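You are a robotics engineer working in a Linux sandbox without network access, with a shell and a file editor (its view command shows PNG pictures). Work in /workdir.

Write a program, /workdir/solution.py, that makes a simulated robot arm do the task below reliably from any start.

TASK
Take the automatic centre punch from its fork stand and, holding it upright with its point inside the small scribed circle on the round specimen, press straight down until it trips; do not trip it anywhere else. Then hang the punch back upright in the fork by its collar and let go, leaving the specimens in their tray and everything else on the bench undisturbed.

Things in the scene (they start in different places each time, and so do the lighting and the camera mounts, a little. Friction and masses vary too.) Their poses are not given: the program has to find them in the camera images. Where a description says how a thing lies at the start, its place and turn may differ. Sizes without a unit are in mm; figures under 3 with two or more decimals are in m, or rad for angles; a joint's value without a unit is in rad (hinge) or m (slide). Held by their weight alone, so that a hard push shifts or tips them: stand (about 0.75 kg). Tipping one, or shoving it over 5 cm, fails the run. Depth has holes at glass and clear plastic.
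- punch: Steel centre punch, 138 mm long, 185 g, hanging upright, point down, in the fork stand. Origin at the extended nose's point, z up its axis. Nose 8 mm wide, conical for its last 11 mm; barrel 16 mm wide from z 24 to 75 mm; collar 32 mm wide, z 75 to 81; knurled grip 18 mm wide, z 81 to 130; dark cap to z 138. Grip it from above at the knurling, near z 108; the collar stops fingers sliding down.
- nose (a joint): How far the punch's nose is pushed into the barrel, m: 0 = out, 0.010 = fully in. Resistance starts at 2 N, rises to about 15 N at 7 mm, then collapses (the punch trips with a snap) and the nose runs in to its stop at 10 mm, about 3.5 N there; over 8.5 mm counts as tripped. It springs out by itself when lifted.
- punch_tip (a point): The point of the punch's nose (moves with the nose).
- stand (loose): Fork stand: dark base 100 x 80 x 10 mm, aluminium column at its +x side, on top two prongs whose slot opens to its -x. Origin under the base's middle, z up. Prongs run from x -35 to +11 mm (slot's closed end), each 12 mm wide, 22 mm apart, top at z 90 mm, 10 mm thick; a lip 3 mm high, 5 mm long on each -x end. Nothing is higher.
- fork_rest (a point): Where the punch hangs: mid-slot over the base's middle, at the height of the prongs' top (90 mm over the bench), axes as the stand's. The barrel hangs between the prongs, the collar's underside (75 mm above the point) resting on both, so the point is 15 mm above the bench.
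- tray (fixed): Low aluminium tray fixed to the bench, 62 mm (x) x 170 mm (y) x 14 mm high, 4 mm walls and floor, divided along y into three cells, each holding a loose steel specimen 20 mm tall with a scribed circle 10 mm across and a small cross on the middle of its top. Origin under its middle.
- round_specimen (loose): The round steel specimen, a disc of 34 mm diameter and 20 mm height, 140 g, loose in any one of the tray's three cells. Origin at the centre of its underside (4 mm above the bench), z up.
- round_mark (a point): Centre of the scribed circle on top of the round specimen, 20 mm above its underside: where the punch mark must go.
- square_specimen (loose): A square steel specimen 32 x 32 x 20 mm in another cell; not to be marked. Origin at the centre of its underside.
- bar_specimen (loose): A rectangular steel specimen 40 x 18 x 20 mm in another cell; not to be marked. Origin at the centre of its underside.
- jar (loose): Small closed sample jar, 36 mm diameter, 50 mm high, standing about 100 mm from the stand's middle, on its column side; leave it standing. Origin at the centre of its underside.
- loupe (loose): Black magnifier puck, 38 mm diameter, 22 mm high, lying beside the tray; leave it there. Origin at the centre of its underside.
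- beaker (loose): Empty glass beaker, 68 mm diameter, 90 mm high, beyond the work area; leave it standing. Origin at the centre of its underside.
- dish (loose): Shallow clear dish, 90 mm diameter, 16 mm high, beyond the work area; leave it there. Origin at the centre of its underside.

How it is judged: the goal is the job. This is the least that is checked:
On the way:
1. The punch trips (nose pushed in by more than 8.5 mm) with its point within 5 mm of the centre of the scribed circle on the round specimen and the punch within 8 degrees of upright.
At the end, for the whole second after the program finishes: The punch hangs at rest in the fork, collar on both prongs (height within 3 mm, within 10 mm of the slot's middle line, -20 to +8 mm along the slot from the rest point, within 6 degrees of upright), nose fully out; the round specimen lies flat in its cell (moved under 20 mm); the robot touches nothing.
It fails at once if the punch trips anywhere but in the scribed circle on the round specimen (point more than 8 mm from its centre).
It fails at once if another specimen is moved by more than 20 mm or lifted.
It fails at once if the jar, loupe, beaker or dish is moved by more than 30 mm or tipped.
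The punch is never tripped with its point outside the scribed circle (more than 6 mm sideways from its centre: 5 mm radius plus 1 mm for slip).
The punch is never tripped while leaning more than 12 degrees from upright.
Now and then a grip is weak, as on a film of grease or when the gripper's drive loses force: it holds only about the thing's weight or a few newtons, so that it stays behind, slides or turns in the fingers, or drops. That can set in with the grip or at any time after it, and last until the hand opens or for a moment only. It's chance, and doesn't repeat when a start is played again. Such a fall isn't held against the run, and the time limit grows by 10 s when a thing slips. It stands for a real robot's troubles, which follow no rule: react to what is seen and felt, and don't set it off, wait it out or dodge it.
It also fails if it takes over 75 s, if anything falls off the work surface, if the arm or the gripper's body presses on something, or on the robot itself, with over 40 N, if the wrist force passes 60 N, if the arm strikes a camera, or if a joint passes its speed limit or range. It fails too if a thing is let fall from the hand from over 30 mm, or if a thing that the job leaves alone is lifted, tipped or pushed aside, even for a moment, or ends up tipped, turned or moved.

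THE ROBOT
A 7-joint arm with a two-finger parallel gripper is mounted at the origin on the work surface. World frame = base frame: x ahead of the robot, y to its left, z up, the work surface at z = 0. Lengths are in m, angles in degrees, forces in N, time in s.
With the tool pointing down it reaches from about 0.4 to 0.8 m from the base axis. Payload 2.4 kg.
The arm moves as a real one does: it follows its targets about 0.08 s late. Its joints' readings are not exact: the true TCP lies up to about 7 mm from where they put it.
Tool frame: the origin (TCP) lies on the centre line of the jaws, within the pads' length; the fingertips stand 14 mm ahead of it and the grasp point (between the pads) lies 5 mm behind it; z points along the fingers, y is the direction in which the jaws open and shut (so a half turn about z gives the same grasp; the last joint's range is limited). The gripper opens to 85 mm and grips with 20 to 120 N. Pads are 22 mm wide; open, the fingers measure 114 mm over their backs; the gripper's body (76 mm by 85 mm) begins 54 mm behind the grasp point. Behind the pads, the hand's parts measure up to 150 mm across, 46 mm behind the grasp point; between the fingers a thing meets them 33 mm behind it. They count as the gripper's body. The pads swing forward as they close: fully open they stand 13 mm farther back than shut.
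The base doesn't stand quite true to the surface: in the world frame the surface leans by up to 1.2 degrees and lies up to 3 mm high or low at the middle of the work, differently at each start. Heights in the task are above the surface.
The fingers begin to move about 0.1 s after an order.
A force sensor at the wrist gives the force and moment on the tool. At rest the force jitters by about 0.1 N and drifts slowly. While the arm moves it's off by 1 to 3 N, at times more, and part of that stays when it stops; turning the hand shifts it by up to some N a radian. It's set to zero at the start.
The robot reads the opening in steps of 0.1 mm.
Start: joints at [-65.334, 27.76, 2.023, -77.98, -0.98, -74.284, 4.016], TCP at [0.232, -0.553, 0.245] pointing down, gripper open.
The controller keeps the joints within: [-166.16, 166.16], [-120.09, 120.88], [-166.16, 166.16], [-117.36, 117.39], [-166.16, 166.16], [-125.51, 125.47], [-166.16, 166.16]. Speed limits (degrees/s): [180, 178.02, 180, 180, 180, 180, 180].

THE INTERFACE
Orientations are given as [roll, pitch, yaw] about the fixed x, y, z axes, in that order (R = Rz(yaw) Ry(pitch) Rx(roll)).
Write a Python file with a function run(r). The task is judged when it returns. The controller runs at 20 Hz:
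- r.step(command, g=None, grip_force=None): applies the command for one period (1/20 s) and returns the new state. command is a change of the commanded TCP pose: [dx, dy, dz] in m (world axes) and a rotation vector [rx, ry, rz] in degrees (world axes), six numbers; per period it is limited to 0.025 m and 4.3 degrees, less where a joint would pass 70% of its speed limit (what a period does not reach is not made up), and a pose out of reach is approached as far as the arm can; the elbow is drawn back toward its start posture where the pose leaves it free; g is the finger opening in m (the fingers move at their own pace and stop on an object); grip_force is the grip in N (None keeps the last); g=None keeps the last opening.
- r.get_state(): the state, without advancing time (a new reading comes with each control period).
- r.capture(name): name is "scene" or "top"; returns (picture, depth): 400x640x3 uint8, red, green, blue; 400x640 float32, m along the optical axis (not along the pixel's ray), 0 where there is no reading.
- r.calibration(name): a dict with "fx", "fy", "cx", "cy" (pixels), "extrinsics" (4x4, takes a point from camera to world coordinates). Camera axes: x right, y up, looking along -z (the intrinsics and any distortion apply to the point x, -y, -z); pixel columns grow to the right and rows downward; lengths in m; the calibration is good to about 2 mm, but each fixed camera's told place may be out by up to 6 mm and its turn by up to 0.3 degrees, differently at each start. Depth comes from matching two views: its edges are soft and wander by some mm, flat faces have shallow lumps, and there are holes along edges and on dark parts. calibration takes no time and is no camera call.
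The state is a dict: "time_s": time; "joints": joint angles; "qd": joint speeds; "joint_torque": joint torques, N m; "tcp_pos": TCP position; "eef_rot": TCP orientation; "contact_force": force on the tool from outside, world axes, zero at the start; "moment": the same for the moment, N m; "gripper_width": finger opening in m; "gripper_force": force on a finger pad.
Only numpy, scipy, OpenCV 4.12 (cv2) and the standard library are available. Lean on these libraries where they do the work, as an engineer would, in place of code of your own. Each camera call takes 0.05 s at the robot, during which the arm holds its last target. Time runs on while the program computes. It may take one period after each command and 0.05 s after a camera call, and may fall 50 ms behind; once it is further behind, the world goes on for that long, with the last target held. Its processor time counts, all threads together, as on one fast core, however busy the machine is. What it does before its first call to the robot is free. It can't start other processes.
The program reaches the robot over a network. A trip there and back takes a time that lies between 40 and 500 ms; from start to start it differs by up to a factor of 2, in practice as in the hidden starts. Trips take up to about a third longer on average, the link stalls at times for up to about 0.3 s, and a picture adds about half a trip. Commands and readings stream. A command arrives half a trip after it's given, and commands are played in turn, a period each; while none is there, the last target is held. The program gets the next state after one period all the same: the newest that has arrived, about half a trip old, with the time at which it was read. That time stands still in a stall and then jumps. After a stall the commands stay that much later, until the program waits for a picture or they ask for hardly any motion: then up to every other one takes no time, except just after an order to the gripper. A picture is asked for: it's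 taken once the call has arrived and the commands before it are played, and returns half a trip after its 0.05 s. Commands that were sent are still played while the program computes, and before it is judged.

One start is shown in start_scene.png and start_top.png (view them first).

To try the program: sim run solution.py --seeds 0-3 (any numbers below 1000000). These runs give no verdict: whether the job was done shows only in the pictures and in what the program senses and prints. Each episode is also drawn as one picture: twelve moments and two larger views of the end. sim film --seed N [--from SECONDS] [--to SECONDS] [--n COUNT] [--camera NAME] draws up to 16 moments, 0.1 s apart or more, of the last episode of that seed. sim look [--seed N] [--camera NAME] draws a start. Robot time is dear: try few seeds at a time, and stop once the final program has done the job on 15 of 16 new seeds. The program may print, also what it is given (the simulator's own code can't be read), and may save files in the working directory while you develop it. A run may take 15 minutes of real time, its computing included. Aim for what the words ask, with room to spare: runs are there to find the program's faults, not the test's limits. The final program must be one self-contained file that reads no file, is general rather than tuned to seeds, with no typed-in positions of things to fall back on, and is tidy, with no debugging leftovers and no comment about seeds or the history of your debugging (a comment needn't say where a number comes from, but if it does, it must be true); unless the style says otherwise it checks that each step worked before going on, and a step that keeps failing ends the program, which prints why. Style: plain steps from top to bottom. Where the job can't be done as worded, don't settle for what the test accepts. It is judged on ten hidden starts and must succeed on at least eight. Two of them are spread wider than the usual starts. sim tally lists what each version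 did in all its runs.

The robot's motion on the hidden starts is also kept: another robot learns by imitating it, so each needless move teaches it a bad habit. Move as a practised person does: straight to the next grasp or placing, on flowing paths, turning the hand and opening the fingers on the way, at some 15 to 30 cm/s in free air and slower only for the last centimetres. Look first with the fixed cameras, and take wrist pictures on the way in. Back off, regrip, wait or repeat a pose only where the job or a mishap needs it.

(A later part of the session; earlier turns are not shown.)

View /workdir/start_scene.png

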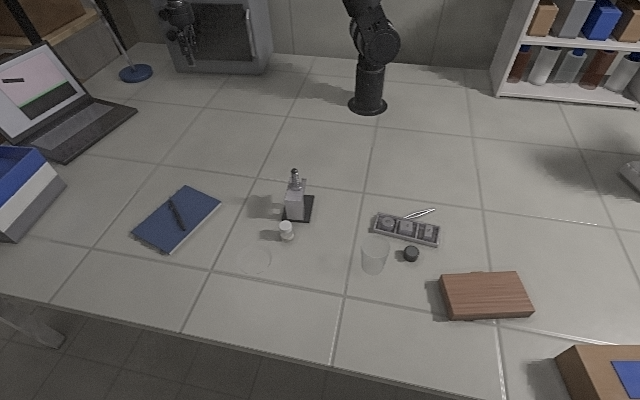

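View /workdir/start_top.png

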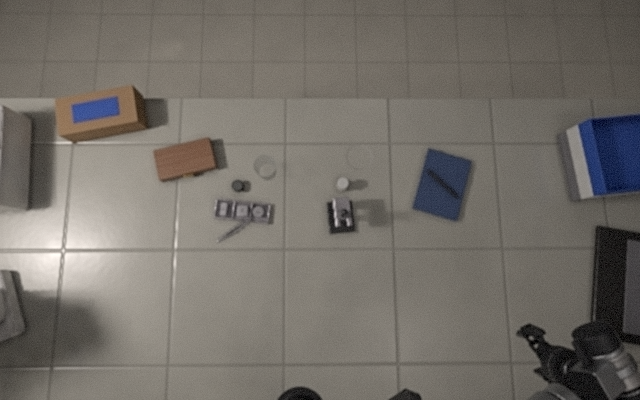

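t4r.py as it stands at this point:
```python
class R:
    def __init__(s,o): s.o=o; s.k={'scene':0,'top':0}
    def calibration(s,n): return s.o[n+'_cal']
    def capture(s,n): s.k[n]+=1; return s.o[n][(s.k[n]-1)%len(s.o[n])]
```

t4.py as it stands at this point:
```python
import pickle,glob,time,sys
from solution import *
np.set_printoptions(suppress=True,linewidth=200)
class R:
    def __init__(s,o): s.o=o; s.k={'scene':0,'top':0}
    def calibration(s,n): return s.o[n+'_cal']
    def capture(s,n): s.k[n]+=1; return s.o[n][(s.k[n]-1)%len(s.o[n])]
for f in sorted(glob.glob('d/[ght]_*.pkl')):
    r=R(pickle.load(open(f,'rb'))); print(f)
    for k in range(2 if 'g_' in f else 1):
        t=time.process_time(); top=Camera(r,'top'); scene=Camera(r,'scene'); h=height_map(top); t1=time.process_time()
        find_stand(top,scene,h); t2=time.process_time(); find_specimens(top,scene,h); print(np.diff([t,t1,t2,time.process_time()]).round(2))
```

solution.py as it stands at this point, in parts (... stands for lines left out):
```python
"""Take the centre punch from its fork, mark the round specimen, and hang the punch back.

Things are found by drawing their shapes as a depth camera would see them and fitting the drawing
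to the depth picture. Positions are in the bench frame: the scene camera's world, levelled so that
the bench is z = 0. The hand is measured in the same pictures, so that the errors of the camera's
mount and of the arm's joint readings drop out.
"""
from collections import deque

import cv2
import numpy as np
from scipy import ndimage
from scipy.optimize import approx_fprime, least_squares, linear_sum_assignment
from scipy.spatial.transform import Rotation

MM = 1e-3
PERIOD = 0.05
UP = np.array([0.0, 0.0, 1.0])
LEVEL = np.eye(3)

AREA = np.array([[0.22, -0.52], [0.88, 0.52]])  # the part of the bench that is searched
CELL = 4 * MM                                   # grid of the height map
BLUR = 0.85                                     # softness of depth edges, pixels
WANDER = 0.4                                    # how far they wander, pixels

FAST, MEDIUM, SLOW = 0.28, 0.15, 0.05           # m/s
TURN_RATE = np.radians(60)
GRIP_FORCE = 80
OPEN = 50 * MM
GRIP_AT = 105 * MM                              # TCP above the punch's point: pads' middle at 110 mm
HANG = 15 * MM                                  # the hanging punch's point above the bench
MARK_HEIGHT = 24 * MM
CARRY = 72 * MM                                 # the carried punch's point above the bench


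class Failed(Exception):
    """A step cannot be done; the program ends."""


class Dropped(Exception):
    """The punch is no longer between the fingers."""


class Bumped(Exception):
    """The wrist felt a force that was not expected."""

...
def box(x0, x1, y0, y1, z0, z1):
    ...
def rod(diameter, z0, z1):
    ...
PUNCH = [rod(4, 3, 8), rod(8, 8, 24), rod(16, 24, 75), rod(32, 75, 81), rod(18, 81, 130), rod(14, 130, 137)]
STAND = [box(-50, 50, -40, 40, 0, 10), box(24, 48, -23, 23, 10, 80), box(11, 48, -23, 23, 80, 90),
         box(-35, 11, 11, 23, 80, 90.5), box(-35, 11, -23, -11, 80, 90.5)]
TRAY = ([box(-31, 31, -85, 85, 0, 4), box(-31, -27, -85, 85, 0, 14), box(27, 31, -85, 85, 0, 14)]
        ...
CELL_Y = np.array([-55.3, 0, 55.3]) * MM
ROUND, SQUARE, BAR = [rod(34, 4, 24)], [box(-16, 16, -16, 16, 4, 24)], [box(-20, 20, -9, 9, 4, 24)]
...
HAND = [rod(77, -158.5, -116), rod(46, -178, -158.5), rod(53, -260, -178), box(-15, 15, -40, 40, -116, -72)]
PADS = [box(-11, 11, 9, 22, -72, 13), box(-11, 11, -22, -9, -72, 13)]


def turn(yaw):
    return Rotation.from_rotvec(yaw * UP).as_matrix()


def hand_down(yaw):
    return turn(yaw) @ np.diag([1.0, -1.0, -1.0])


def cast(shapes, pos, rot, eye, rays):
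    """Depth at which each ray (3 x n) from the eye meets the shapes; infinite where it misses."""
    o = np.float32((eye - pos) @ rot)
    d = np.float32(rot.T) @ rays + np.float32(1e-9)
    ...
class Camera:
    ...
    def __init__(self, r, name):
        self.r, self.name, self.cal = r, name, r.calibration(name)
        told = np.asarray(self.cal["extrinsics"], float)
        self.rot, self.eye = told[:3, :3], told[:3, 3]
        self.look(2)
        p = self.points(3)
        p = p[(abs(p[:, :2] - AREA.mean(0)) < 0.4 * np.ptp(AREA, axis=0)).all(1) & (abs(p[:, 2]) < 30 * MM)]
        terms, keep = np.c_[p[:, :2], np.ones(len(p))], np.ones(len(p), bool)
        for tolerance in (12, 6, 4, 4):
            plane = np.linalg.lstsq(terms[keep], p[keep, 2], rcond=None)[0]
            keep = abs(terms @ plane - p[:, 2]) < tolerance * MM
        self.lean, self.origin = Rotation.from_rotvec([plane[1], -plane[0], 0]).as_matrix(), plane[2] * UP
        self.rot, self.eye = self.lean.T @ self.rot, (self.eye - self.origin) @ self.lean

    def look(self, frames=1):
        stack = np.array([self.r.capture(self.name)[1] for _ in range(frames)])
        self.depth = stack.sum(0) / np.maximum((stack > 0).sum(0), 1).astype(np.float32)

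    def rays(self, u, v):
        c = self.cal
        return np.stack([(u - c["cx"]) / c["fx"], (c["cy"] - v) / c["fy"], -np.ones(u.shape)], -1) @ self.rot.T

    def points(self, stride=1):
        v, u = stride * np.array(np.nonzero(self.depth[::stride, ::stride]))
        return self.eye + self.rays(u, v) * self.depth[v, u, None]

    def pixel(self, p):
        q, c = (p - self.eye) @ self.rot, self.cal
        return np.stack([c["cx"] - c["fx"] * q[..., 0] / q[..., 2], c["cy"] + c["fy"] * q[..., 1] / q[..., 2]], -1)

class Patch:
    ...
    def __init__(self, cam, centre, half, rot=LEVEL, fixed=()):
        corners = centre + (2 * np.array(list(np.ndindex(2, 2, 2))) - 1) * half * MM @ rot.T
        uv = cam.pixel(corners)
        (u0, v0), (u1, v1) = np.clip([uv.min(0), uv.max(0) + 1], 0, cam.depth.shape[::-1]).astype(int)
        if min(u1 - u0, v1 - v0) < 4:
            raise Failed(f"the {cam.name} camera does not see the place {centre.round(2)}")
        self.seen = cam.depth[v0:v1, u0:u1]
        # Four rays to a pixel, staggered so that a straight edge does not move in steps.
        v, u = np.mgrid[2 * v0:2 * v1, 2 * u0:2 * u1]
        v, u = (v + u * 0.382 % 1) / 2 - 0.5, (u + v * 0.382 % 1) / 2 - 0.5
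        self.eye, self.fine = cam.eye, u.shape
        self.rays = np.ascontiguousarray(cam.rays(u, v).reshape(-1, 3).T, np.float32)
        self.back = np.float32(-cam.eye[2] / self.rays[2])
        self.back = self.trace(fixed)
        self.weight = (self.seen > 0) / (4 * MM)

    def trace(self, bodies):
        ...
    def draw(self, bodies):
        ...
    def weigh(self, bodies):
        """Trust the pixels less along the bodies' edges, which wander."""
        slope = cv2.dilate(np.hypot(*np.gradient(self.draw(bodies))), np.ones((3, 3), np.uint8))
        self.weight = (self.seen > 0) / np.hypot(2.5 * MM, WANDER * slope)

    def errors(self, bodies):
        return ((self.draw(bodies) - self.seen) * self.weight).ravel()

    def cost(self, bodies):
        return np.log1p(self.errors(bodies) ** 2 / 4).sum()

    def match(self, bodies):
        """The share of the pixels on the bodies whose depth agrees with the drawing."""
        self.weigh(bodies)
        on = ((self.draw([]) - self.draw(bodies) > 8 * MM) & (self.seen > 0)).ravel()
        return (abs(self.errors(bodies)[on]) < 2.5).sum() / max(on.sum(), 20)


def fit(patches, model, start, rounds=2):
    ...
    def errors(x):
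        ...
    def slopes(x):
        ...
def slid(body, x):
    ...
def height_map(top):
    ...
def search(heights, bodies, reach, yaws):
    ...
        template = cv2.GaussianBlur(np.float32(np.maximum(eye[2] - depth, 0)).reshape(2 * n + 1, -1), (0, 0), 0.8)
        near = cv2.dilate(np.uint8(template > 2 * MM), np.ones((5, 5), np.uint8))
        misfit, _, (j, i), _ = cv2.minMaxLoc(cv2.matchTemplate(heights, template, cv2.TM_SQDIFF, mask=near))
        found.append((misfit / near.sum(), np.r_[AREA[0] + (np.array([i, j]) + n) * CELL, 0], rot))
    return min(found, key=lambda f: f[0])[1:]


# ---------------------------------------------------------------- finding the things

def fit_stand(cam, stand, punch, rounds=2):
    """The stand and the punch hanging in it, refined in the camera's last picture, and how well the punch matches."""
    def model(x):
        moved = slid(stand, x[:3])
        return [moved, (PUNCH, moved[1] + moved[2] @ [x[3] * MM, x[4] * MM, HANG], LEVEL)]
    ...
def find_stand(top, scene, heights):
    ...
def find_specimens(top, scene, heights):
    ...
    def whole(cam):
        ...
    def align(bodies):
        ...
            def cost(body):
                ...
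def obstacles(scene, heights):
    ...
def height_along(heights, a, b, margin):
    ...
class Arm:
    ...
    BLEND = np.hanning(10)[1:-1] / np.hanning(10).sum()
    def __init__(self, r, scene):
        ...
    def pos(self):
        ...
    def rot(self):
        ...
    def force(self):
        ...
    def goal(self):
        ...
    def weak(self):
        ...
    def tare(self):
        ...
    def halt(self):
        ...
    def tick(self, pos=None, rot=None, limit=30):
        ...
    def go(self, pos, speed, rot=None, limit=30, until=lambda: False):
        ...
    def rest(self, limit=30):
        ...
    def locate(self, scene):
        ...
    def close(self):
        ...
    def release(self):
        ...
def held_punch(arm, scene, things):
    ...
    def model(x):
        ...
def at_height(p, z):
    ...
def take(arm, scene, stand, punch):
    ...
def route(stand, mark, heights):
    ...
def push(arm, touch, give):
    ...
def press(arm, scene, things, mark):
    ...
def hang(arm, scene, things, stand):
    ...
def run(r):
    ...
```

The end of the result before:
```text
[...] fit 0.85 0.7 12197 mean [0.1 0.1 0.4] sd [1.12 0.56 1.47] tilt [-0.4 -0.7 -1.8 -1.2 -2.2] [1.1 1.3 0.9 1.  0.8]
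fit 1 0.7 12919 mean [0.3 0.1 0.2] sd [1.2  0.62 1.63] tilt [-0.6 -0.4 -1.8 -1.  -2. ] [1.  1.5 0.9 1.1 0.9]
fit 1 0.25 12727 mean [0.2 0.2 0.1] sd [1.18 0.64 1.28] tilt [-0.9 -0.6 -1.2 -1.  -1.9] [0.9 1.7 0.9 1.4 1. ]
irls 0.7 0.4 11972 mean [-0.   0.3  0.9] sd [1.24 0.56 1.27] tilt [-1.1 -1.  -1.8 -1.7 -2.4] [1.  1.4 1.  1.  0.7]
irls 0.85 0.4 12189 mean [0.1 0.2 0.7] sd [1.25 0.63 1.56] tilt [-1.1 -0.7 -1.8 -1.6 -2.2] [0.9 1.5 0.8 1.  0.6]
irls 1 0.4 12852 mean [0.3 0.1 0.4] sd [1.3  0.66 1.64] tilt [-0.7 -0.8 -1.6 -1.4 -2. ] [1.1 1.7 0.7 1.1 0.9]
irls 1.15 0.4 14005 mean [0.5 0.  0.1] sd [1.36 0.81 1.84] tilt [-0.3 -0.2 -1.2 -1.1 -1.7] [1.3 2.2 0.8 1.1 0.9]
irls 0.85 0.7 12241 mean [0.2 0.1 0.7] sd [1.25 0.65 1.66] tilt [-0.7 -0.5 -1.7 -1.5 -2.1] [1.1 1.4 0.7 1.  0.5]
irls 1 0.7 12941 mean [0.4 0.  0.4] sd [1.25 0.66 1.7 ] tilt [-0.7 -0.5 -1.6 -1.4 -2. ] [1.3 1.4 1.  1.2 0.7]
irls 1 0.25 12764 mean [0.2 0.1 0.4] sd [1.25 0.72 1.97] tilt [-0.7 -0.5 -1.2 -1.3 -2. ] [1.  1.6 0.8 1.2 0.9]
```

```bash
cd /workdir; cat > kin.py <<'E'
import pickle,glob,numpy as np
from scipy.spatial.transform import Rotation as Ro
from scipy.optimize import least_squares
np.set_printoptions(suppress=True,linewidth=200,precision=4)
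S=[]
for f in glob.glob('d/r_*'):
    st=[s for c,g,s in pickle.load(open(f,'rb'))['steps']]; S+=st[::12]; J=np.array([s['joints'] for s in st]); print(f,J.min(0).round(),J.max(0).round())
Q=np.radians([s['joints'] for s in S]); P=np.array([s['tcp_pos'] for s in S]); RR=Ro.from_euler('xyz',[s['eef_rot'] for s in S],degrees=True)
ax=np.array([[0,0,1],[0,1,0],[0,0,1],[0,-1,0],[0,0,1],[0,-1,0],[0,0,1.]])
def fk(Q,L):
    R=Ro.identity(len(Q)); p=np.zeros((len(Q),3))
    for i in range(7):
        R=R*Ro.from_rotvec(Q[:,i:i+1]*ax[i]); 
        if i==0: p+=R.apply([L[4],0,L[0]])
        if i==2: p+=R.apply([L[5],0,L[1]])
        if i==3: p+=R.apply([L[6],0,L[2]])
        if i==5: p+=R.apply([L[7],0,L[3]])
    return p,R
s=least_squares(lambda L:(fk(Q,L)[0]-P).ravel(),[.3,.4,.4,.3,0,0,0,0]); print(s.x,abs(s.fun).max(),(fk(Q,s.x)[1].inv()*RR).as_rotvec(degrees=True)[::100])
L=s.x
for q4 in(-117,-112): print(q4,np.linalg.norm(fk(np.radians([[0,0,0,q4,0,0,0]]),np.r_[0,L[1:3],0,0,L[5:7],0])[0]))
E
python3 kin.py
```

```text
d/r_413265.pkl [-65.  22.  -2. -96.  -9. -74. -37.] [  4.  39.  20. -75.   2. -59.   4.]
d/r_398931.pkl [ -65.    4.    2. -112.  -11.  -74.    4.] [ 22.  33.  21. -78.  -1. -58.  57.]
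d/r_402445.pkl [ -65.   12.  -12. -115.   -5.  -74.    2.] [ 33.  33.  13. -78.   7. -50.  59.]
d/r_380815.pkl [ -65.   12.   -1. -101.   -9.  -74.    4.] [ 14.  40.  19. -72.   2. -54.  45.]
d/r_415662.pkl [ -65.    3.   -1. -113.  -10.  -74.   -1.] [ 33.  35.  24. -78.   0. -58.  44.]
d/r_392722.pkl [ -65.    9.    2. -109.   -4.  -74.    4.] [ -7.  28.  14. -78.  -1. -50.  21.]
d/r_410870.pkl [ -65.    1.   -3. -114.   -5.  -74.  -40.] [ 22.  36.  22. -78.   1. -53.   4.]
d/r_405745.pkl [ -65.    8.   -7. -109.   -7.  -74.    4.] [ 20.  32.  19. -78.   4. -50.  50.]
d/r_395428.pkl [ -65.   10.   -5. -108.   -7.  -74.    4.] [ 12.  31.  17. -78.   3. -48.  34.]
d/r_422255.pkl [ -65.    7.   -0. -108.   -7.  -74.  -37.] [ 13.  35.  22. -78.   0. -54.   4.]
d/r_435795.pkl [ -65.   20.   -6. -100.   -8.  -74.  -15.] [ 23.  36.  16. -78.   3. -56.  37.]
d/r_449865.pkl [ -65.   14.   -8. -107.   -5.  -74.  -17.] [  7.  28.  14. -78.   3. -55.  19.]
d/r_448973.pkl [ -65.   16.   -6. -104.   -9.  -74.  -48.] [ 12.  35.  20. -78.   3. -53.   4.]
[-0.4269  0.4235  0.4095 -0.4336  0.1328  0.0077  0.0256  0.1178] 0.05047313670632158 [[ -0.       0.     179.9651]
 [ -0.       0.     179.9651]
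 [ -0.       0.     179.9651]]
-117 0.41994357612381233
-112 0.4509538193358787
```

```bash
cd /workdir; cat >> kin.py <<'E'
for sg in ([1,1,1,1,1,1,1],):
  def fk2(Q,L):
    R=Ro.identity(len(Q)); p=np.zeros((len(Q),3))
    for i in range(7):
        R=R*Ro.from_rotvec(Q[:,i:i+1]*ax[i]); p+=R.apply(L[3*i:3*i+3].copy())
    return p
  s=least_squares(lambda L:np.r_[(fk2(Q,L)-P).ravel(),1e-4*(L-np.array([0,0,.3,0,0,.2,0,0,.2,0,0,.2,0,0,.2,0,0,.15,0,0,.15]))],np.zeros(21)); print(s.x.reshape(7,3),abs(s.fun).max())
E
python3 kin.py | tail -8
```

```text
-112 0.4509538193358787
[[-0.      0.0382  0.2676]
 [ 0.      0.0382  0.2199]
 [-0.     -0.0322  0.2199]
 [-0.     -0.0322  0.2033]
 [ 0.     -0.0232  0.2033]
 [-0.     -0.0232  0.1502]
 [-0.     -0.      0.1502]] 3.8199999920952334e-06
```

```bash
cd /workdir; cp solution.py v1.py; python3 - <<'E'
s=open('solution.py').read()
head=s[:s.index('# ---------------------------------------------------------------- finding the things')]
a=head.index('AREA = '); b=head.index('class Failed')
head=head[:a]+'''AREA = np.array([[0.22, -0.52], [0.88, 0.52]])  # the part of the bench that is searched
CELL = 4 * MM                                   # grid of the height map
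BLUR = 0.8                                      # softness of the depth pictures' edges, pixels
WANDER = 0.5                                    # how far those edges wander, pixels

FAST, MEDIUM, SLOW = 0.28, 0.15, 0.05           # m/s
TURN_RATE = np.radians(60)
GRIP_FORCE = 80
OPEN, NARROW = 50 * MM, 34 * MM                 # finger openings
SHOULDER, HAND_LENGTH = 0.268 * UP, 0.300       # the arm's shoulder, and from its wrist to the TCP
WRIST_REACH = 0.455, 0.80                       # from the shoulder

GRIP_AT = 105 * MM                              # TCP above the punch's point: the pads' middle is at 110 mm
ABOVE = 185 * MM                                # TCP height at which the fingers clear the hanging punch
MARK_HEIGHT = 24 * MM
# Heights of the punch's point: hanging, while aiming, carried through the fork's mouth, and carried over the fork.
HANG, HOVER, CARRY, OVER = 15 * MM, 60 * MM, 72 * MM, 135 * MM


'''+head[b:]
head=head.replace('''        on = ((self.draw([]) - self.draw(bodies) > 8 * MM) & (self.seen > 0)).ravel()
        return (abs(self.errors(bodies)[on]) < 2.5).sum() / max(on.sum(), 20)
''','''        drawn = self.draw(bodies)
        relief, error = self.draw([]) - drawn, abs(drawn - self.seen)
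        on = (relief > max(0.3 * relief.max(), 8 * MM)) & (self.seen > 0)
        return (on & (error * self.weight < 2.5) & (error < 0.6 * relief)).sum() / max(on.sum(), 20)
''').replace('''def hand_down(yaw):
    return turn(yaw) @ np.diag([1.0, -1.0, -1.0])
''','''def pitch(angle):
    return Rotation.from_rotvec([0, angle, 0]).as_matrix()


def hand_down(yaw):
    return turn(yaw) @ np.diag([1.0, -1.0, -1.0])


def heading(v):
    return np.arctan2(v[1], v[0])


def at_height(p, z):
    return np.array([p[0], p[1], z])


def between(a, b, share):
    """A point on the way from a to b: straight, but bent outward where the arm could not fold far enough."""
    p = a + share * (b - a)
    radius, least = np.hypot(*p[:2]), min(np.hypot(*a[:2]), np.hypot(*b[:2]), 0.44)
    return at_height(p * max(least / radius, 1), p[2])
''').replace('''        self.look(2)
''','''        self.look(2)
        self.first = self.depth
''').replace('''    def points(self, stride=1):
        v, u = stride * np.array(np.nonzero(self.depth[::stride, ::stride]))
''','''    def points(self, stride=1, where=True):
        v, u = stride * np.array(np.nonzero(((self.depth > 0) & where)[::stride, ::stride]))
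''')
body='''# ---------------------------------------------------------------- the things on the bench

class Bench:
    """What the two cameras know about the stand, the punch, the tray and what else is in the way."""

    def __init__(self, r):
        self.top, self.scene = Camera(r, "top"), Camera(r, "scene")
        self.heights = height_map(self.top)
        self.find_stand()
        self.find_tray()
        if self.tell_specimens() < 15:
            self.top.look(4)
            self.scene.look(4)
            self.tell_specimens()
        self.add_glass()

    @property
    def mark(self):
        return at_height(self.specimens[0][1], MARK_HEIGHT)

    @property
    def things(self):
        return [self.stand, self.tray] + self.specimens

    def find_stand(self):
        pos, rot = search(np.minimum(self.heights, 0.16), [(STAND, np.zeros(3), LEVEL), (PUNCH, HANG * UP, LEVEL)],
                          72 * MM, range(0, 360, 10))
        self.stand, self.hanging = (STAND, pos, rot), np.zeros(2)
        if not (self.see_fork(self.top, 1, 0.3) and self.see_fork(self.scene, 3)):
            raise Failed("no stand with a punch in it was found")

    def see_fork(self, cam, rounds=2, least=0.7, trust=1.0):
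        """Whether the camera's last picture shows the punch in the fork; if so, updates where both are."""
        def model(x):
            stand = slid(self.stand, x[:3])
            return [stand, (PUNCH, stand[1] + stand[2] @ np.r_[self.hanging + x[3:] * MM, HANG], LEVEL)]

        x = fit([Patch(cam, self.stand[1] + 80 * MM * UP, (50, 35, 78), self.stand[2])], model, np.zeros(5), rounds)
        stand, punch = model(x)
        match = Patch(cam, punch[1] + 110 * MM * UP, (18, 18, 30), fixed=[stand]).match([punch])
        print('fork', cam.name, x.round(1), (self.hanging/MM+x[3:]).round(1), round(match,2), stand[1].round(3), round(np.degrees(heading(stand[2][:,0])))) #DBG
        if match < least:
            return False
        if np.abs(x).max() < 4:
            x = trust * x
        self.stand, self.hanging = slid(self.stand, x[:3]), self.hanging + x[3:] * MM
        return True

    def in_slot(self, along, across=0.0, z=HANG):
        return self.stand[1] + self.stand[2] @ [along, across, z]

    def find_tray(self):
        """Finds the tray and its specimens' middles, and shifts the top camera to agree with the scene camera."""
        blanks = [([box(-16, 16, -14, 14, 4, 24)], np.array([0, y, 0]), LEVEL) for y in CELL_Y]
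        pos, rot = search(np.minimum(self.heights, 40 * MM), [(TRAY, np.zeros(3), LEVEL)] + blanks,
                          104 * MM, range(0, 180, 5))
        p = self.top.points()
        p = p[abs(p[:, 2] - MARK_HEIGHT) < 7 * MM]
        faces = [p[(abs((p - pos) @ rot - [0, y, 0])[:, :2] < 26 * MM).all(1)] for y in CELL_Y]
        if min(map(len, faces)) < 20:
            raise Failed("no tray with three specimens was found")
        blanks = [(ROUND, at_height(face.mean(0), 0), LEVEL) for face in faces]

        from_top, from_scene = (Patch(cam, pos + 12 * MM * UP, (45, 95, 12), rot) for cam in (self.top, self.scene))
        tray = (TRAY, pos, rot)
        tray = slid(tray, fit([from_top], lambda x: [slid(tray, x)] + blanks, np.zeros(3), 1))

        def shifted(x):
            return [slid(body, x) for body in [tray] + blanks]

        start = min(((x, y) for x in (-10, 0, 10) for y in (-10, 0, 10)), key=lambda x: from_scene.cost(shifted(x)))
        shift = fit([from_scene], shifted, start)
        self.top.eye = self.top.eye + np.r_[shift, 0] * MM
        self.tray, *self.specimens = shifted(shift)

    def tell_specimens(self):
        """Tries each shape in each cell and orders the specimens round, square, bar.

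        Gives the margin by which that order matches better than any with the round one elsewhere.
        """
        costs, trials = np.zeros((3, 3)), {}
        rot = self.tray[2]
        for cell, (_, pos, _) in enumerate(self.specimens):
            patches = [Patch(cam, pos + 20 * MM * UP, (27, 26, 4), rot, [self.tray]) for cam in (self.top, self.scene)]

            def cost(body):
                return sum(patch.cost([body]) for patch in patches)

            for kind, (shapes, span) in enumerate(((ROUND, 1), (SQUARE, 90), (BAR, 180))):
                body = min(((shapes, pos, turn(a) @ rot) for a in np.radians(range(0, span, 10))), key=cost)
                body = slid(body, fit(patches, lambda x: [slid(body, x)], np.zeros(2), 1))
                trials[kind, cell], costs[kind, cell] = body, cost(body)
        total = {order: costs[(0, 1, 2), order].sum() for order in permutations(range(3))}
        best = min(total, key=total.get)
        self.specimens = [trials[pair] for pair in enumerate(best)]
        print('mark', self.mark.round(4), best, round(min(value for order, value in total.items() if order[0] != best[0]) - total[best])) #DBG
        return min(value for order, value in total.items() if order[0] != best[0]) - total[best]

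    def refit_round(self):
        """Finds the round specimen again in the scene camera's last picture, in case it was knocked."""
        disc = self.specimens[0]
        patch = Patch(self.scene, self.mark, (32, 32, 10), fixed=[self.tray] + self.specimens[1:])
        x = fit([patch], lambda x: [slid(disc, x)], np.zeros(2), 3)
        if np.linalg.norm(x) > 2.5:
            self.specimens[0] = slid(disc, x)

    def add_glass(self):
        """Adds tall glass to the height map: it stands where the scene camera has no depth from foot to rim."""
        cells = np.moveaxis(np.indices(self.heights.shape), 0, -1) * CELL + AREA[0]
        hole = np.float32(ndimage.binary_opening(self.scene.first == 0, iterations=2))
        glass = np.ones(self.heights.shape, bool)
        for z in (10 * MM, 45 * MM, 80 * MM):
            uv = np.float32(self.scene.pixel(np.dstack([cells, np.full(self.heights.shape, z)])))
            glass &= cv2.remap(hole, uv, None, cv2.INTER_NEAREST) > 0
        self.heights = np.maximum(ndimage.median_filter(self.heights, 3), 90 * MM * glass)

    def clear_height(self, a, b):
        """How high the punch's point must be carried from a to b."""
        way = np.array([between(a, b, share)[:2] for share in np.linspace(0, 1, 12)])
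        band = np.zeros(self.heights.shape, np.uint8)
        cv2.polylines(band, [np.int32(np.round((way - AREA[0]) / CELL)[:, ::-1])], False, 1, int(40 * MM / CELL))
        return np.clip(self.heights[band > 0].max(initial=0) + 35 * MM, CARRY, OVER)

    def route(self):
        """Where the punch's point passes between the fork and the specimen."""
        way = [self.in_slot(-62 * MM)]
        if np.hypot(*way[0][:2]) < 0.41:    # the fork's mouth is too near the robot to be reached
            return [self.in_slot(0, z=OVER), at_height(self.mark, OVER)]
        along, across, _ = (self.mark - way[0]) @ self.stand[2]
        if along > 0:
            way.append(self.in_slot(-62 * MM, np.sign(across) * 65 * MM))
        height = self.clear_height(way[-1], self.mark)
        print('carry', height) #DBG
        return [at_height(p, height) for p in way + [self.mark]]

    def find_lying(self):
        """The fallen punch, found as what has come to lie on the bench since the first pictures."""
        found = []
        for cam in (self.top, self.scene):
            rise = np.where((cam.depth > 0) & (cam.first > 0), cam.first - cam.depth, 0)
            arm = ndimage.binary_dilation(rise > 90 * MM, iterations=4)
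            found.append(cam.points(where=ndimage.binary_opening((rise > 7 * MM) & ~arm, np.ones((2, 2)))))
        p = np.vstack(found)
        p = p[((p[:, :2] > AREA[0]) & (p[:, :2] < AREA[1])).all(1) & (p[:, 2] > 5 * MM) & (p[:, 2] < 60 * MM)]
        if len(p) < 40:
            return None
        p = p[KDTree(p).query_ball_point(p[np.argmax(KDTree(p).query_ball_point(p, 30 * MM, return_length=True))], 0.08)]
        middle = np.median(p, axis=0) - 7 * MM * UP
        yaw = heading(np.linalg.svd((p - middle)[:, :2], full_matrices=False)[2][0])
        patches = self.lying_patches(middle, (self.top, self.scene))
        guesses = [(PUNCH, middle - rot[:, 2] * z * MM, rot)
                   for rot in (turn(yaw + end) @ pitch(np.radians(slope)) for end in (0, np.pi) for slope in (80, 90, 102))
                   for z in (60, 75, 90, 105)]
        return self.fit_lying(min(guesses, key=lambda body: sum(q.cost([body]) for q in patches)), patches)

    def lying_patches(self, middle, cams):
        return [Patch(cam, middle, (85, 85, 15), fixed=self.things) for cam in cams]

    @staticmethod
    def fit_lying(guess, patches):
        def model(x):
            rot = turn(np.radians(x[3])) @ guess[2] @ pitch(np.radians(x[4]))
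            return [(PUNCH, guess[1] + (guess[2] - rot)[:, 2] * 78 * MM + x[:3] * MM, rot)]

        x = fit(patches, model, np.zeros(5), 3)
        print('lying', x.round(1), model(x)[0][1].round(3), model(x)[0][2][:,2].round(2), [round(q.match(model(x)),2) for q in patches]) #DBG
        return model(x)[0] if max(patch.match(model(x)) for patch in patches) > 0.7 else None


# ---------------------------------------------------------------- the arm

class Arm:
    """Moves the TCP in the bench frame.

    A goal runs along lines, and the command is a sliding mean of the last goals, so that
    moves start and end gently and flow into each other until rest() is called.
    """
    BLEND = np.hanning(10)[1:-1] / np.hanning(10).sum()

    def __init__(self, r, scene):
        self.r, self.scene = r, scene
        self.offset = np.zeros(3)   # where the camera sees the hand, less where the joints put it
        self.opening, self.holding, self.slipped = None, False, False
        self.tilt = 0.0             # how far the hand is turned about its jaws' axis from the held punch's line
        self.tip = -GRIP_AT * UP    # from the TCP to the point of the punch, held upright
        self.state = r.get_state()
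        self.sent = self.pos, self.rot
        self.halt()
        self.tare()

    @property
    def pos(self):
        return (self.state["tcp_pos"] - self.scene.origin) @ self.scene.lean + self.offset

    @property
    def rot(self):
        return self.scene.lean.T @ Rotation.from_euler("xyz", self.state["eef_rot"], degrees=True).as_matrix()

    @property
    def force(self):
        return (self.state["contact_force"] - self.zero) @ self.scene.lean

    @property
    def weak(self):
        return self.holding and self.state["gripper_force"] < 0.6 * GRIP_FORCE

    @property
    def goal(self):
        return self.goals[-1][0]

    @property
    def goal_rot(self):
        return self.goals[-1][1]

    def tare(self):
        self.zero = np.array(self.state["contact_force"])

    def halt(self):
        self.goals = deque([self.sent] * len(self.BLEND), len(self.BLEND))

    def tick(self, pos=None, rot=None, limit=30):
        """One control period toward a new goal, watching the grip and the wrist force."""
        self.goals.append((self.goal if pos is None else pos, self.goal_rot if rot is None else rot))
        positions, rotations = zip(*self.goals)
        pos, rot = self.BLEND @ positions, Rotation.from_matrix(rotations).mean(self.BLEND).as_matrix()
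        spin = Rotation.from_matrix(rot @ self.sent[1].T).as_rotvec(degrees=True)
        self.state = self.r.step(np.r_[self.scene.lean @ (pos - self.sent[0]), self.scene.lean @ spin],
                                 g=self.opening, grip_force=GRIP_FORCE)
        self.sent = pos, rot
        self.slipped |= self.weak
        if self.holding and self.state["gripper_width"] < 8 * MM:
            self.holding = False
            self.halt()
            raise Dropped
        if np.linalg.norm(self.force) > limit:
            self.halt()
            raise Bumped

    def go(self, pos, speed, rot=None, limit=30, until=lambda: False):
        """Run the goal to a pose, more gently while the grip feels weak."""
        start, first = self.goals[-1]
        spin = np.zeros(3) if rot is None else Rotation.from_matrix(rot @ first.T).as_rotvec()
        duration = max(np.linalg.norm(pos - start) / speed, np.linalg.norm(spin) / TURN_RATE)
        periods, done = max(round(duration / PERIOD), 1), 0
        while done < periods and not until():
            done = min(done + (0.5 if self.weak else 1), periods)
            share = done / periods
            self.tick(between(start, pos, share), Rotation.from_rotvec(share * spin).as_matrix() @ first, limit)

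    def rest(self, limit=30):
        for _ in self.BLEND:
            self.tick(limit=limit)

    def locate(self, frames=1):
        """Stop, take a scene picture and correct the hand's position by it."""
        self.rest(limit=50)
        self.scene.look(frames)
        self.state = self.r.get_state()
        pos, rot = self.pos, self.rot
        patch = Patch(self.scene, pos - 155 * MM * rot[:, 2], (35, 40, 35), rot)
        shift = MM * fit([patch], lambda x: [(HAND, pos + x * MM, rot)], np.zeros(3), 2 if self.offset.any() else 3)
        print('hand', round(self.state['time_s'],1), (shift/MM).round(1), round(patch.match([(HAND, pos + shift, rot)]),2), 'lag',((self.sent[0]-pos)/MM).round(1), self.state['joints'].round()) #DBG
        if patch.match([(HAND, pos + shift, rot)]) < 0.5:
            raise Failed("the scene camera cannot make out the hand")
        # The controller does not make up for motion that it had to cut short.
        cut_short = (np.linalg.norm(self.sent[0] - pos) > 6 * MM
                     or Rotation.from_matrix(self.sent[1] @ rot.T).magnitude() > np.radians(1.5))
        self.offset = self.offset + shift
        self.sent = (self.pos, rot) if cut_short else (self.sent[0] + shift, self.sent[1])
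        self.halt()

    def close(self):
        """Close the fingers and tell whether they hold something as wide as the knurling."""
        self.opening = 0.0
        for _ in range(40):
            before = self.state
            self.tick(limit=50)
            width = self.state["gripper_width"]
            if self.state["time_s"] > before["time_s"] and width < 21 * MM and before["gripper_width"] - width < 1 * MM:
                break
        self.holding, self.slipped = 12 * MM < width < 21 * MM, False
        return self.holding

    def release(self, opening):
        self.holding, self.opening = False, opening
        for _ in range(40):
            self.tick(limit=50)
            if self.state["gripper_width"] > 22 * MM:
                return
        raise Failed("the fingers do not open")


def see_held(arm, bench, frames):
    """Look at the punch in the hand. Updates arm.tip and gives the angle by which the punch leans between the pads."""
    arm.locate(frames + arm.slipped)
    pos, rot = arm.pos, arm.rot
    frame = hand_down(heading(np.cross(UP, rot[:, 1])))

    def model(x):
        """x: shift along and across the pads, slide along the punch's axis and, if given, lean."""
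        lean = frame @ pitch(np.radians(x[3]) if len(x) > 3 else 0) @ frame.T
        return [(PUNCH, pos + frame @ [x[0] * MM, x[1] * MM, 0] - lean[:, 2] * (GRIP_AT + x[2] * MM), lean)]

    patch = Patch(bench.scene, pos - 80 * MM * UP, (35, 20, 62), frame,
                  bench.things + [(PADS, pos, rot), (HAND, pos, rot)])
    slide = (-arm.tip[2] - GRIP_AT) / MM
    x = fit([patch], model, (0, 0, slide, 0), 2)
    if patch.match(model(x)) < 0.9 or abs(x[2] - slide) > 5 or abs(x[3]) > 4:
        starts = [(0, 0, down, lean) for down in range(-8, 41, 8) for lean in range(-24, 25, 8)]
        x = fit([patch], model, min(starts, key=lambda x: patch.cost(model(x), 20 * MM)), 3)
    print('held', x.round(1), round(patch.match(model(x)),2), arm.slipped) #DBG
    if patch.match(model(x)) < 0.6:
        raise Failed("the scene camera cannot make out the punch in the hand")

    # Lean is measured far less well than place, so a small one is believed only after a slip.
    lean = x[3] if abs(x[3]) > (3 if arm.slipped or abs(x[2] - slide) > 4.5 else 4.5) else 0
    if not lean:
        x = fit([patch], model, x[:3], 2)
    x[1] *= 0.7     # the jaws centre the punch, apart from the error in the hand's own angle
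    if abs(x[2] - slide) < 3.5:
        x[2] = slide + 0.3 * (x[2] - slide)
    print('   used', x.round(1)) #DBG
    arm.tip, arm.slipped = model(x)[0][1] - pos, False
    return np.radians(lean)


def hold_upright(arm, bench, frames):
    """Look at the punch in the hand and, if it has turned in the fingers, turn the hand until it is upright."""
    for _ in range(4):
        lean = see_held(arm, bench, frames)
        if not lean:
            return
        arm.tilt -= lean
        rot = arm.goal_rot @ pitch(-lean)
        arm.tip = rot @ arm.goal_rot.T @ arm.tip
        arm.go(at_height(arm.goal, max(arm.goal[2], HOVER - arm.tip[2])), SLOW, rot)
    raise Failed("the punch keeps turning in the fingers")


# ---------------------------------------------------------------- the steps

def jaws_across_slot(bench):
    return hand_down(np.arctan(np.tan(heading(bench.stand[2][:, 0]))))


def approach(arm, bench):
    """Bring the open hand over the fork and look at both."""
    above = bench.in_slot(*bench.hanging, z=ABOVE)
    arm.opening = OPEN
    if np.linalg.norm((arm.goal - above)[:2]) > 30 * MM:
        arm.go(between(above, arm.goal, 0.05) + 30 * MM * UP, FAST, jaws_across_slot(bench))
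    arm.go(above, MEDIUM, jaws_across_slot(bench))
    arm.locate()
    return bench.see_fork(bench.scene, 2, trust=0.35)


def take(arm, bench):
    """Grip the punch at its knurling and lift it; a grip that feels weak is taken afresh. False if it finds no punch."""
    grip = bench.in_slot(*bench.hanging) + GRIP_AT * UP
    arm.tare()
    arm.opening = NARROW
    arm.go(grip + 35 * MM * UP, MEDIUM, limit=12)
    arm.go(grip, MEDIUM, limit=12)
    arm.rest(limit=12)
    for tries_left in (2, 1, 0):
        if not arm.close():
            return False
        print('grip', arm.state['time_s'], arm.state['gripper_width'], arm.force.round(1)) #DBG
        arm.tilt, arm.tip = 0.0, -GRIP_AT * UP
        arm.go(grip + (CARRY - HANG) * UP, MEDIUM, until=lambda: arm.weak and tries_left)
        if not (arm.weak and tries_left):
            return True
        print("the grip is weak: gripping afresh")
        arm.halt()
        if arm.goal[2] - grip[2] > 10 * MM:
            set_down(arm, bench, bench.hanging[0])
        else:
            arm.go(grip, SLOW, limit=50)
        arm.release(26 * MM)
        arm.go(grip, SLOW, limit=50)


def carry_to_specimen(arm, bench):
    way = bench.route()
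    arm.go(at_height(arm.goal, way[0][2] - arm.tip[2]), MEDIUM)
    arm.go(way[0] - arm.tip, MEDIUM)
    for p in way[1:-1]:
        arm.go(p - arm.tip, FAST)
    arm.go(between(way[-1], way[-2], 0.05) - arm.tip, FAST)
    arm.go(at_height(bench.mark, HOVER) - arm.tip, MEDIUM)


def push(arm, touch, give):
    """Press down until the nose has tripped and is felt at its stop; touch is the TCP's height at first contact.

    Gives up, before the punch trips, once the hand has sunk by `give` more than the nose's spring accounts for.
    """
    lowest = max(touch - give, MARK_HEIGHT + 86 * MM)   # below this the fingertips would be past the collar
    felt = []
    for _ in range(200):
        z, force = arm.pos[2], arm.force[2]
        if force < 8 and z < touch - 13.5 * MM:         # the force fell because the grip gave way
            felt.clear()
        felt.append((z, force))
        loaded = max(f for _, f in felt) > 12
        # The nose's spring stiffens by under 2 N per mm; only its stop is harder than that.
        hard = any(force - f > 3 + 2.5 * (before - z) / MM for before, f in felt if before < touch - 8 * MM)
        if loaded and (hard or force > 24):
            print('trip', arm.state['time_s'], round((touch-z)/MM,1), [round(f) for _,f in felt]) #DBG
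            arm.halt()
            return True
        if not loaded and (force > 4 or z < touch):
            touch = z + max(force - 2, 0) * 7 * MM / 13
        if touch < lowest:
            break
        speed = 0.02 if arm.goal[2] > touch - 11.5 * MM else 0.003
        arm.tick(arm.goal - speed * PERIOD * UP, limit=40)
    print('no trip', arm.state['time_s'], [round(f) for _,f in felt]) #DBG
    arm.halt()
    return False


def press(arm, bench):
    """Aim the punch at the mark and trip it there."""
    for _ in range(3):
        hold_upright(arm, bench, 2)
        arm.tare()
        touch = bench.mark - arm.tip
        arm.go(touch + 10 * MM * UP, MEDIUM)
        arm.go(touch + 2 * MM * UP, SLOW)
        if push(arm, touch[2], 4 * MM):
            print('xy', ((arm.pos-touch)/MM).round(1)) #DBG
            return
        print("the punch slid in the fingers: checking its point before pressing on")
        arm.slipped = True
        lean = see_held(arm, bench, 1)
        print('off', ((arm.pos + arm.tip - bench.mark)/MM).round(1)) #DBG
        on_mark = np.linalg.norm((arm.pos + arm.tip - bench.mark)[:2]) < 3.5 * MM
        if on_mark and abs(lean) < np.radians(5) and push(arm, arm.pos[2], 50 * MM):
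            arm.slipped = True
            return
        arm.go(at_height(arm.goal, HOVER - arm.tip[2]), MEDIUM, limit=45)
    raise Failed("the punch could not be tripped on the mark")


def leave_specimen(arm, bench):
    """Lift the punch off the specimen and carry it to the fork's mouth."""
    if arm.weak:
        # A weak grip has slid down to the collar, which keeps the punch clamped while the fingers grip afresh.
        arm.release(24 * MM)
        arm.close()
        arm.slipped = True
    way = bench.route()
    arm.go(at_height(arm.goal, way[-1][2] - arm.tip[2]), MEDIUM, limit=50)
    for p in way[-2::-1]:
        arm.go(p - arm.tip, FAST)


def carry_to_fork(arm, bench):
    """From anywhere, carry the punch over everything to just above the fork."""
    over = bench.in_slot(0, z=OVER) - arm.tip
    arm.go(at_height(arm.goal, over[2]), MEDIUM, limit=55)
    arm.go(over, FAST)


def set_down(arm, bench, along=-4 * MM):
    """From the fork's mouth or from above its slot, lower the collar until it is felt on the prongs."""
    hold_upright(arm, bench, 1)
    arm.tare()
    rest = bench.in_slot(along) - arm.tip
    if np.linalg.norm((arm.goal - rest)[:2]) > 25 * MM:
        arm.go(rest + (CARRY - HANG) * UP, MEDIUM, limit=10)    # only the thin nose passes between the prongs
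    else:
        arm.go(at_height(rest, arm.goal[2]), SLOW, limit=10)
    for gap, speed in ((10 * MM, MEDIUM), (2 * MM, SLOW)):
        if arm.goal[2] > rest[2] + gap:
            arm.go(rest + gap * UP, speed, limit=10)
    log = [] #DBG
    while arm.force[2] < 2.5 and arm.goal[2] > rest[2] - 7 * MM:
        arm.tick(arm.goal - (0.02 if arm.goal[2] > rest[2] else 0.004) * PERIOD * UP, limit=50)
        log.append(arm.force) #DBG
    print('down', arm.state['time_s'], ((arm.pos-rest)/MM).round(1), np.abs(log).max(0).round(1) if log else None) #DBG
    arm.halt()
    if arm.pos[2] > rest[2] + 20 * MM:
        raise Bumped
    bench.hanging = np.array([along, 0])


def withdraw(arm):
    """Open the hand and draw it back along the fingers."""
    arm.release(OPEN)
    if abs(arm.tilt) > np.radians(20):
        arm.go(arm.goal - 60 * MM * arm.goal_rot[:, 2], MEDIUM, limit=50)
        arm.go(at_height(arm.goal, ABOVE + 30 * MM), MEDIUM, limit=50)
    else:
        arm.go(at_height(arm.goal, max(arm.goal[2], ABOVE)), MEDIUM, limit=50)


def lying_grasp(punch):
    """TCP position, hand rotation and tilt for the knurling of a lying punch, leaning toward its cap if in reach."""
    _, point, rot = punch
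    knurl = point + 112 * MM * rot[:, 2]
    side = np.sign(rot[:2, 2] @ knurl[:2]) or 1
    along = rot @ np.diag([-side, side, -1.0])      # the hand in line with the punch, its x pointing up or down
    for tilt in side * np.radians(range(60, 91, 10)):
        for roll in np.radians((0, -10, 10)):
            hand = along @ turn(roll) @ pitch(tilt)
            if WRIST_REACH[0] < np.linalg.norm(knurl - HAND_LENGTH * hand[:, 2] - SHOULDER) < WRIST_REACH[1]:
                fingertips = knurl[2] + 14 * MM * hand[2, 2] - abs(hand[2, :2]) @ [11 * MM, 30 * MM]
                return knurl + min(fingertips - 3 * MM, 0) / -hand[2, 2] * hand[:, 2], hand, tilt
    raise Failed("the fallen punch lies out of reach")


def pick_up(arm, bench):
    """Pick the fallen punch off the bench and bring it upright. False if it was missed."""
    for _ in range(3):
        bench.top.look()
        bench.scene.look()
        punch = bench.find_lying()
        if punch:
            break
    else:
        raise Failed("the punch is not in the fork and cannot be seen on the bench")
    grip, hand, tilt = lying_grasp(punch)
    arm.opening = OPEN
    arm.go(at_height(grip - 0.1 * hand[:, 2], max(arm.goal[2], ABOVE)), FAST, hand)
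    for _ in range(5):      # a punch that is still rolling is followed until it lies still
        arm.go(grip - 60 * MM * hand[:, 2], MEDIUM, hand)
        arm.locate()
        punch = bench.fit_lying(punch, bench.lying_patches(punch[1] + 78 * MM * punch[2][:, 2], [bench.scene]))
        punch = punch or bench.find_lying()
        if not punch:
            return False
        before, (grip, hand, tilt) = grip, lying_grasp(punch)
        if np.linalg.norm(grip - before) < 5 * MM:
            break
    arm.tare()
    arm.opening = NARROW
    arm.go(grip - 12 * MM * hand[:, 2], MEDIUM, hand, limit=15)
    arm.go(grip, SLOW, limit=15)
    arm.rest(limit=15)
    if not arm.close():
        return False

    # Upright, the punch is held from the side: the hand points across the line from the robot to the stand.
    arm.tilt, arm.tip, arm.slipped = tilt, -112 * MM * UP, True
    yaw = heading(np.cross(UP, hand[:, 1]))
    outward = heading(bench.stand[1])
    yaw = outward + np.sign(np.sin(yaw - outward)) * np.pi / 2
    arm.go(arm.goal + 60 * MM * UP, MEDIUM, limit=50)
    over = bench.in_slot(0, z=OVER) - arm.tip
    arm.go(at_height(between(arm.goal, over, 0.3), over[2]), MEDIUM, hand_down(yaw) @ pitch(tilt / 3))
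    arm.go(over, FAST, hand_down(yaw) @ pitch(tilt))
    return True


def do_job(r):
    bench = Bench(r)
    arm = Arm(r, bench.scene)
    marked, in_fork = False, approach(arm, bench)
    for _ in range(6):
        try:
            if arm.holding:
                carry_to_fork(arm, bench)
            elif not in_fork:
                pick_up(arm, bench)
            elif take(arm, bench) and not marked:
                carry_to_specimen(arm, bench)
                press(arm, bench)
                marked = True
                leave_specimen(arm, bench)
            if arm.holding:
                set_down(arm, bench)
        except Dropped:
            print("the punch slipped out of the fingers")
        except Bumped:
            print("an unexpected force: backing off")
            if arm.holding:
                continue
        fallen = not in_fork
        withdraw(arm)
        arm.locate()
        in_fork = bench.see_fork(bench.scene)
        if in_fork and marked and -17 * MM < bench.hanging[0] < 7 * MM and abs(bench.hanging[1]) < 7 * MM:
            print("done: the specimen is marked and the punch hangs in its fork")
            return
        if in_fork and fallen:
            in_fork = approach(arm, bench)
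            bench.refit_round()
    raise Failed("too many mishaps")


def run(r):
    try:
        do_job(r)
    except Failed as why:
        print("stopped:", why)
    except Bumped:
        print("stopped: the hand met something while it was moving clear")
'''
head=head.replace("from collections import deque\n","from collections import deque\nfrom itertools import permutations\n").replace(", linear_sum_assignment\n","\nfrom scipy.spatial import KDTree\n")
head=head.replace('''    def cost(self, bodies):
        return np.log1p(self.errors(bodies) ** 2 / 4).sum()
''','''    def cost(self, bodies, scale=8 * MM):
        """A misfit by which different drawings can be compared."""
        return np.log1p(((self.draw(bodies) - self.seen)[self.seen > 0] / scale) ** 2).sum()
''').replace("        self.weight = (self.seen > 0) / (4 * MM)\n","        self.weight = None\n")
open('solution.py','w').write(head+body)
E
python3 - <<'E'
import numpy as np
from solution import *
for y in(0,.3,2): 
    h=hand_down(y); print(heading(np.cross(UP,h[:,1])), heading(np.cross(UP,(h@pitch(1))[:,1])))
for a in (0.2,3.):
    p=(PUNCH,np.array([.5,0,.005]),turn(a)@pitch(1.45)); g,h,t=lying_grasp(p); print(g,h.round(2),t,np.linalg.det(h),(h@pitch(-t))[:,2],p[2][:,2])
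E
cat > t4.py <<'E'
import pickle,glob,time,sys
from solution import *
from t4r import R
np.set_printoptions(suppress=True,linewidth=200)
for f in sorted(glob.glob('d/r_*.pkl')):
    o=pickle.load(open(f,'rb')); print(f); t=time.process_time(); b=Bench(R(o)); b.route(); print(round(time.process_time()-t,2))
    if len(o['scene'])>4: b.scene.depth=o['scene'][3][1]; b.see_fork(b.scene)
E
OMP_NUM_THREADS=1 python3 t4.py
```

```text
0.0 0.0
0.30000000000000004 0.30000000000000004
1.9999999999999998 1.9999999999999998
d/r_380815.pkl
fork top [-2.9 -3.4  3.4 -0.9  1.4] [-0.9  1.4] 1.0 [0.641 0.121 0.   ] -27
fork scene [-2.   5.5  1.8 -1.8 -1.6] [-2.6 -0.2] 0.99 [0.639 0.126 0.   ] -25
mark [ 0.5168 -0.1311  0.024 ] (1, 0, 2) 66
carry 0.07200000000000001
0.64
fork scene [ 0.5 -0.6 -0.4  6.  -5.1] [ 3.4 -5.3] 0.03 [0.64  0.125 0.   ] -25
d/r_392722.pkl
fork top [ 0.3 -0.5 -0.8 -3.  -0.4] [-3.  -0.4] 1.0 [ 0.472 -0.084  0.   ] -21
fork scene [ 1.8 -1.1 -0.7  0.6  1.1] [-2.3  0.6] 0.99 [ 0.474 -0.086  0.   ] -21
mark [0.4161 0.0802 0.024 ] (2, 1, 0) 36
carry 0.07200000000000001
0.59
d/r_395428.pkl
fork top [-2.  -3.2  2.6 -4.1 -0. ] [-4.1 -0. ] 0.99 [0.574 0.049 0.   ] -17
fork scene [-2.8  5.1 -1.6 -0.4 -0.4] [-4.5 -0.4] 1.0 [0.571 0.054 0.   ] -19
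mark [ 0.4498 -0.1344  0.024 ] (2, 0, 1) 80
carry 0.07200000000000001
0.54
fork scene [-0.1 -0.1 -0.2  1.5 -5.9] [-3.  -6.3] 0.0 [0.571 0.054 0.   ] -19
d/r_398931.pkl
fork top [-2.3 -2.9  7.2  3.6  1.3] [3.6 1.3] 1.0 [0.55  0.245 0.   ] -23
fork scene [ 0.8 -1.4  1.2 -3.9 -1.7] [-0.3 -0.4] 1.0 [0.55  0.244 0.   ] -22
mark [ 0.6198 -0.1058  0.024 ] (1, 0, 2) 86
carry 0.07200000000000001
0.6
d/r_402445.pkl
fork top [-2.1  3.5  3.5 -1.4  0.1] [-1.4  0.1] 1.0 [ 0.55  -0.221  0.   ] -26
fork scene [-11.4   4.7   0.9   0.1  -0.6] [-1.2 -0.6] 1.0 [ 0.538 -0.216  0.   ] -26
mark [0.3852 0.2075 0.024 ] (1, 0, 2) 77
carry 0.07200000000000001
0.59
fork scene [  0.6   0.1  -0.6  -1.2 -11.7] [ -2.5 -12.2] 0.0 [ 0.539 -0.216  0.   ] -26
d/r_405745.pkl
fork top [-5.8 -2.9  3.1  2.1  1.2] [2.1 1.2] 0.99 [0.562 0.153 0.   ] -27
fork scene [ 0.1 -1.1  0.9 -1.4 -0.6] [0.7 0.6] 1.0 [0.562 0.152 0.   ] -26
mark [ 0.4366 -0.14    0.024 ] (2, 0, 1) 31
carry 0.07200000000000001
0.58
fork scene [-0.3  0.1 -0.5  1.3 -6.4] [ 2.  -5.8] 0.0 [0.562 0.152 0.   ] -26
d/r_410870.pkl
fork top [ 0.1 -2.6  3.6 -2.8 -1.3] [-2.8 -1.3] 0.96 [0.46  0.141 0.   ] 24
fork scene [1.3 2.  0.4 0.4 1.7] [-2.3  0.4] 1.0 [0.461 0.143 0.   ] 24
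mark [ 0.5672 -0.2084  0.024 ] (0, 1, 2) 65
carry 0.07200000000000001
0.61
fork scene [ 0.1 -0.7  0.1  0.9  4.4] [-1.5  4.9] 0.0 [0.461 0.143 0.   ] 24
d/r_413265.pkl
fork top [-1.7  2.1 -6.7 -0.5  0.5] [-0.5  0.5] 0.98 [ 0.594 -0.23   0.   ] 13
fork scene [-7.2  1.5  0.5 -0.6  0.3] [-1.1  0.8] 1.0 [ 0.587 -0.228  0.   ] 14
mark [0.5861 0.0373 0.024 ] (2, 1, 0) 86
carry 0.07200000000000001
0.61
fork scene [ 0.3  0.5 -0.5  5.2 -7.5] [ 4.1 -6.7] 0.03 [ 0.587 -0.228  0.   ] 13
d/r_415662.pkl
fork top [ 0.1 -3.4 -3.8 -5.  -1.6] [-5.  -1.6] 1.0 [0.528 0.305 0.   ] -4
fork scene [ 4.4 -9.4 -1.   0.7  1.6] [-4.2 -0. ] 0.98 [0.532 0.295 0.   ] -5
mark [ 0.5705 -0.0876  0.024 ] (2, 1, 0) 59
carry 0.07200000000000001
0.55
fork scene [-0.5  0.5 -1.  -9.3 -2.8] [-13.5  -2.8] 0.0 [0.532 0.296 0.   ] -6
d/r_422255.pkl
fork top [ 0.8 -2.2  3.9 -3.1  1. ] [-3.1  1. ] 0.99 [0.533 0.082 0.   ] 24
fork scene [-11.    2.5   0.2   0.4  -0.4] [-2.7  0.6] 0.97 [0.522 0.084 0.   ] 24
mark [ 0.569  -0.1781  0.024 ] (1, 2, 0) 41
carry 0.07200000000000001
0.54
fork scene [ 0.1 -0.  -0.8 -6.4  8.8] [-9.1  9.4] 0.01 [0.522 0.084 0.   ] 23
d/r_435795.pkl
fork top [-1.1  3.  -5.8 -1.5 -2.5] [-1.5 -2.5] 1.0 [ 0.555 -0.249  0.   ] -6
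fork scene [ 1.8  0.6 -2.9 -0.5  3.4] [-2.   0.9] 0.98 [ 0.557 -0.248  0.   ] -9
mark [0.5229 0.2001 0.024 ] (0, 1, 2) 43
carry 0.07200000000000001
0.53
fork scene [-0.   0.3 -0.5  3.5  2. ] [1.5 2.9] 0.0 [ 0.557 -0.248  0.   ] -9
d/r_448973.pkl
fork top [-2.7  2.7 -2.  -0.7  0. ] [-0.7  0. ] 1.0 [ 0.545 -0.253  0.   ] 18
fork scene [2.7 5.2 2.3 1.5 0.7] [0.7 0.7] 0.99 [ 0.548 -0.248  0.   ] 20
mark [0.4867 0.0855 0.024 ] (1, 2, 0) 43
carry 0.07200000000000001
0.55
fork scene [-0.3  0.9 -1.8 18.4 -8. ] [19.1 -7.3] 0.02 [ 0.548 -0.247  0.   ] 18
d/r_449865.pkl
fork top [ 1.2  3.6  0.9 -5.1  0.7] [-5.1  0.7] 1.0 [ 0.473 -0.228  0.   ] -9
fork scene [ 5.1  3.6  0.3  0.9 -1. ] [-4.2 -0.3] 1.0 [ 0.478 -0.225  0.   ] -9
mark [0.5221 0.0401 0.024 ] (1, 0, 2) 58
carry 0.07200000000000001
0.58
fork scene [ 0.4 -0.6  0.5 -0.3  0.1] [-4.5 -0.2] 0.06 [ 0.479 -0.225  0.   ] -8
Traceback (most recent call last):
  File "<stdin>", line 6, in <module>
  File "/workdir/solution.py", line 771, in lying_grasp
    raise Failed("the fallen punch lies out of reach")
solution.Failed: the fallen punch lies out of reach
```

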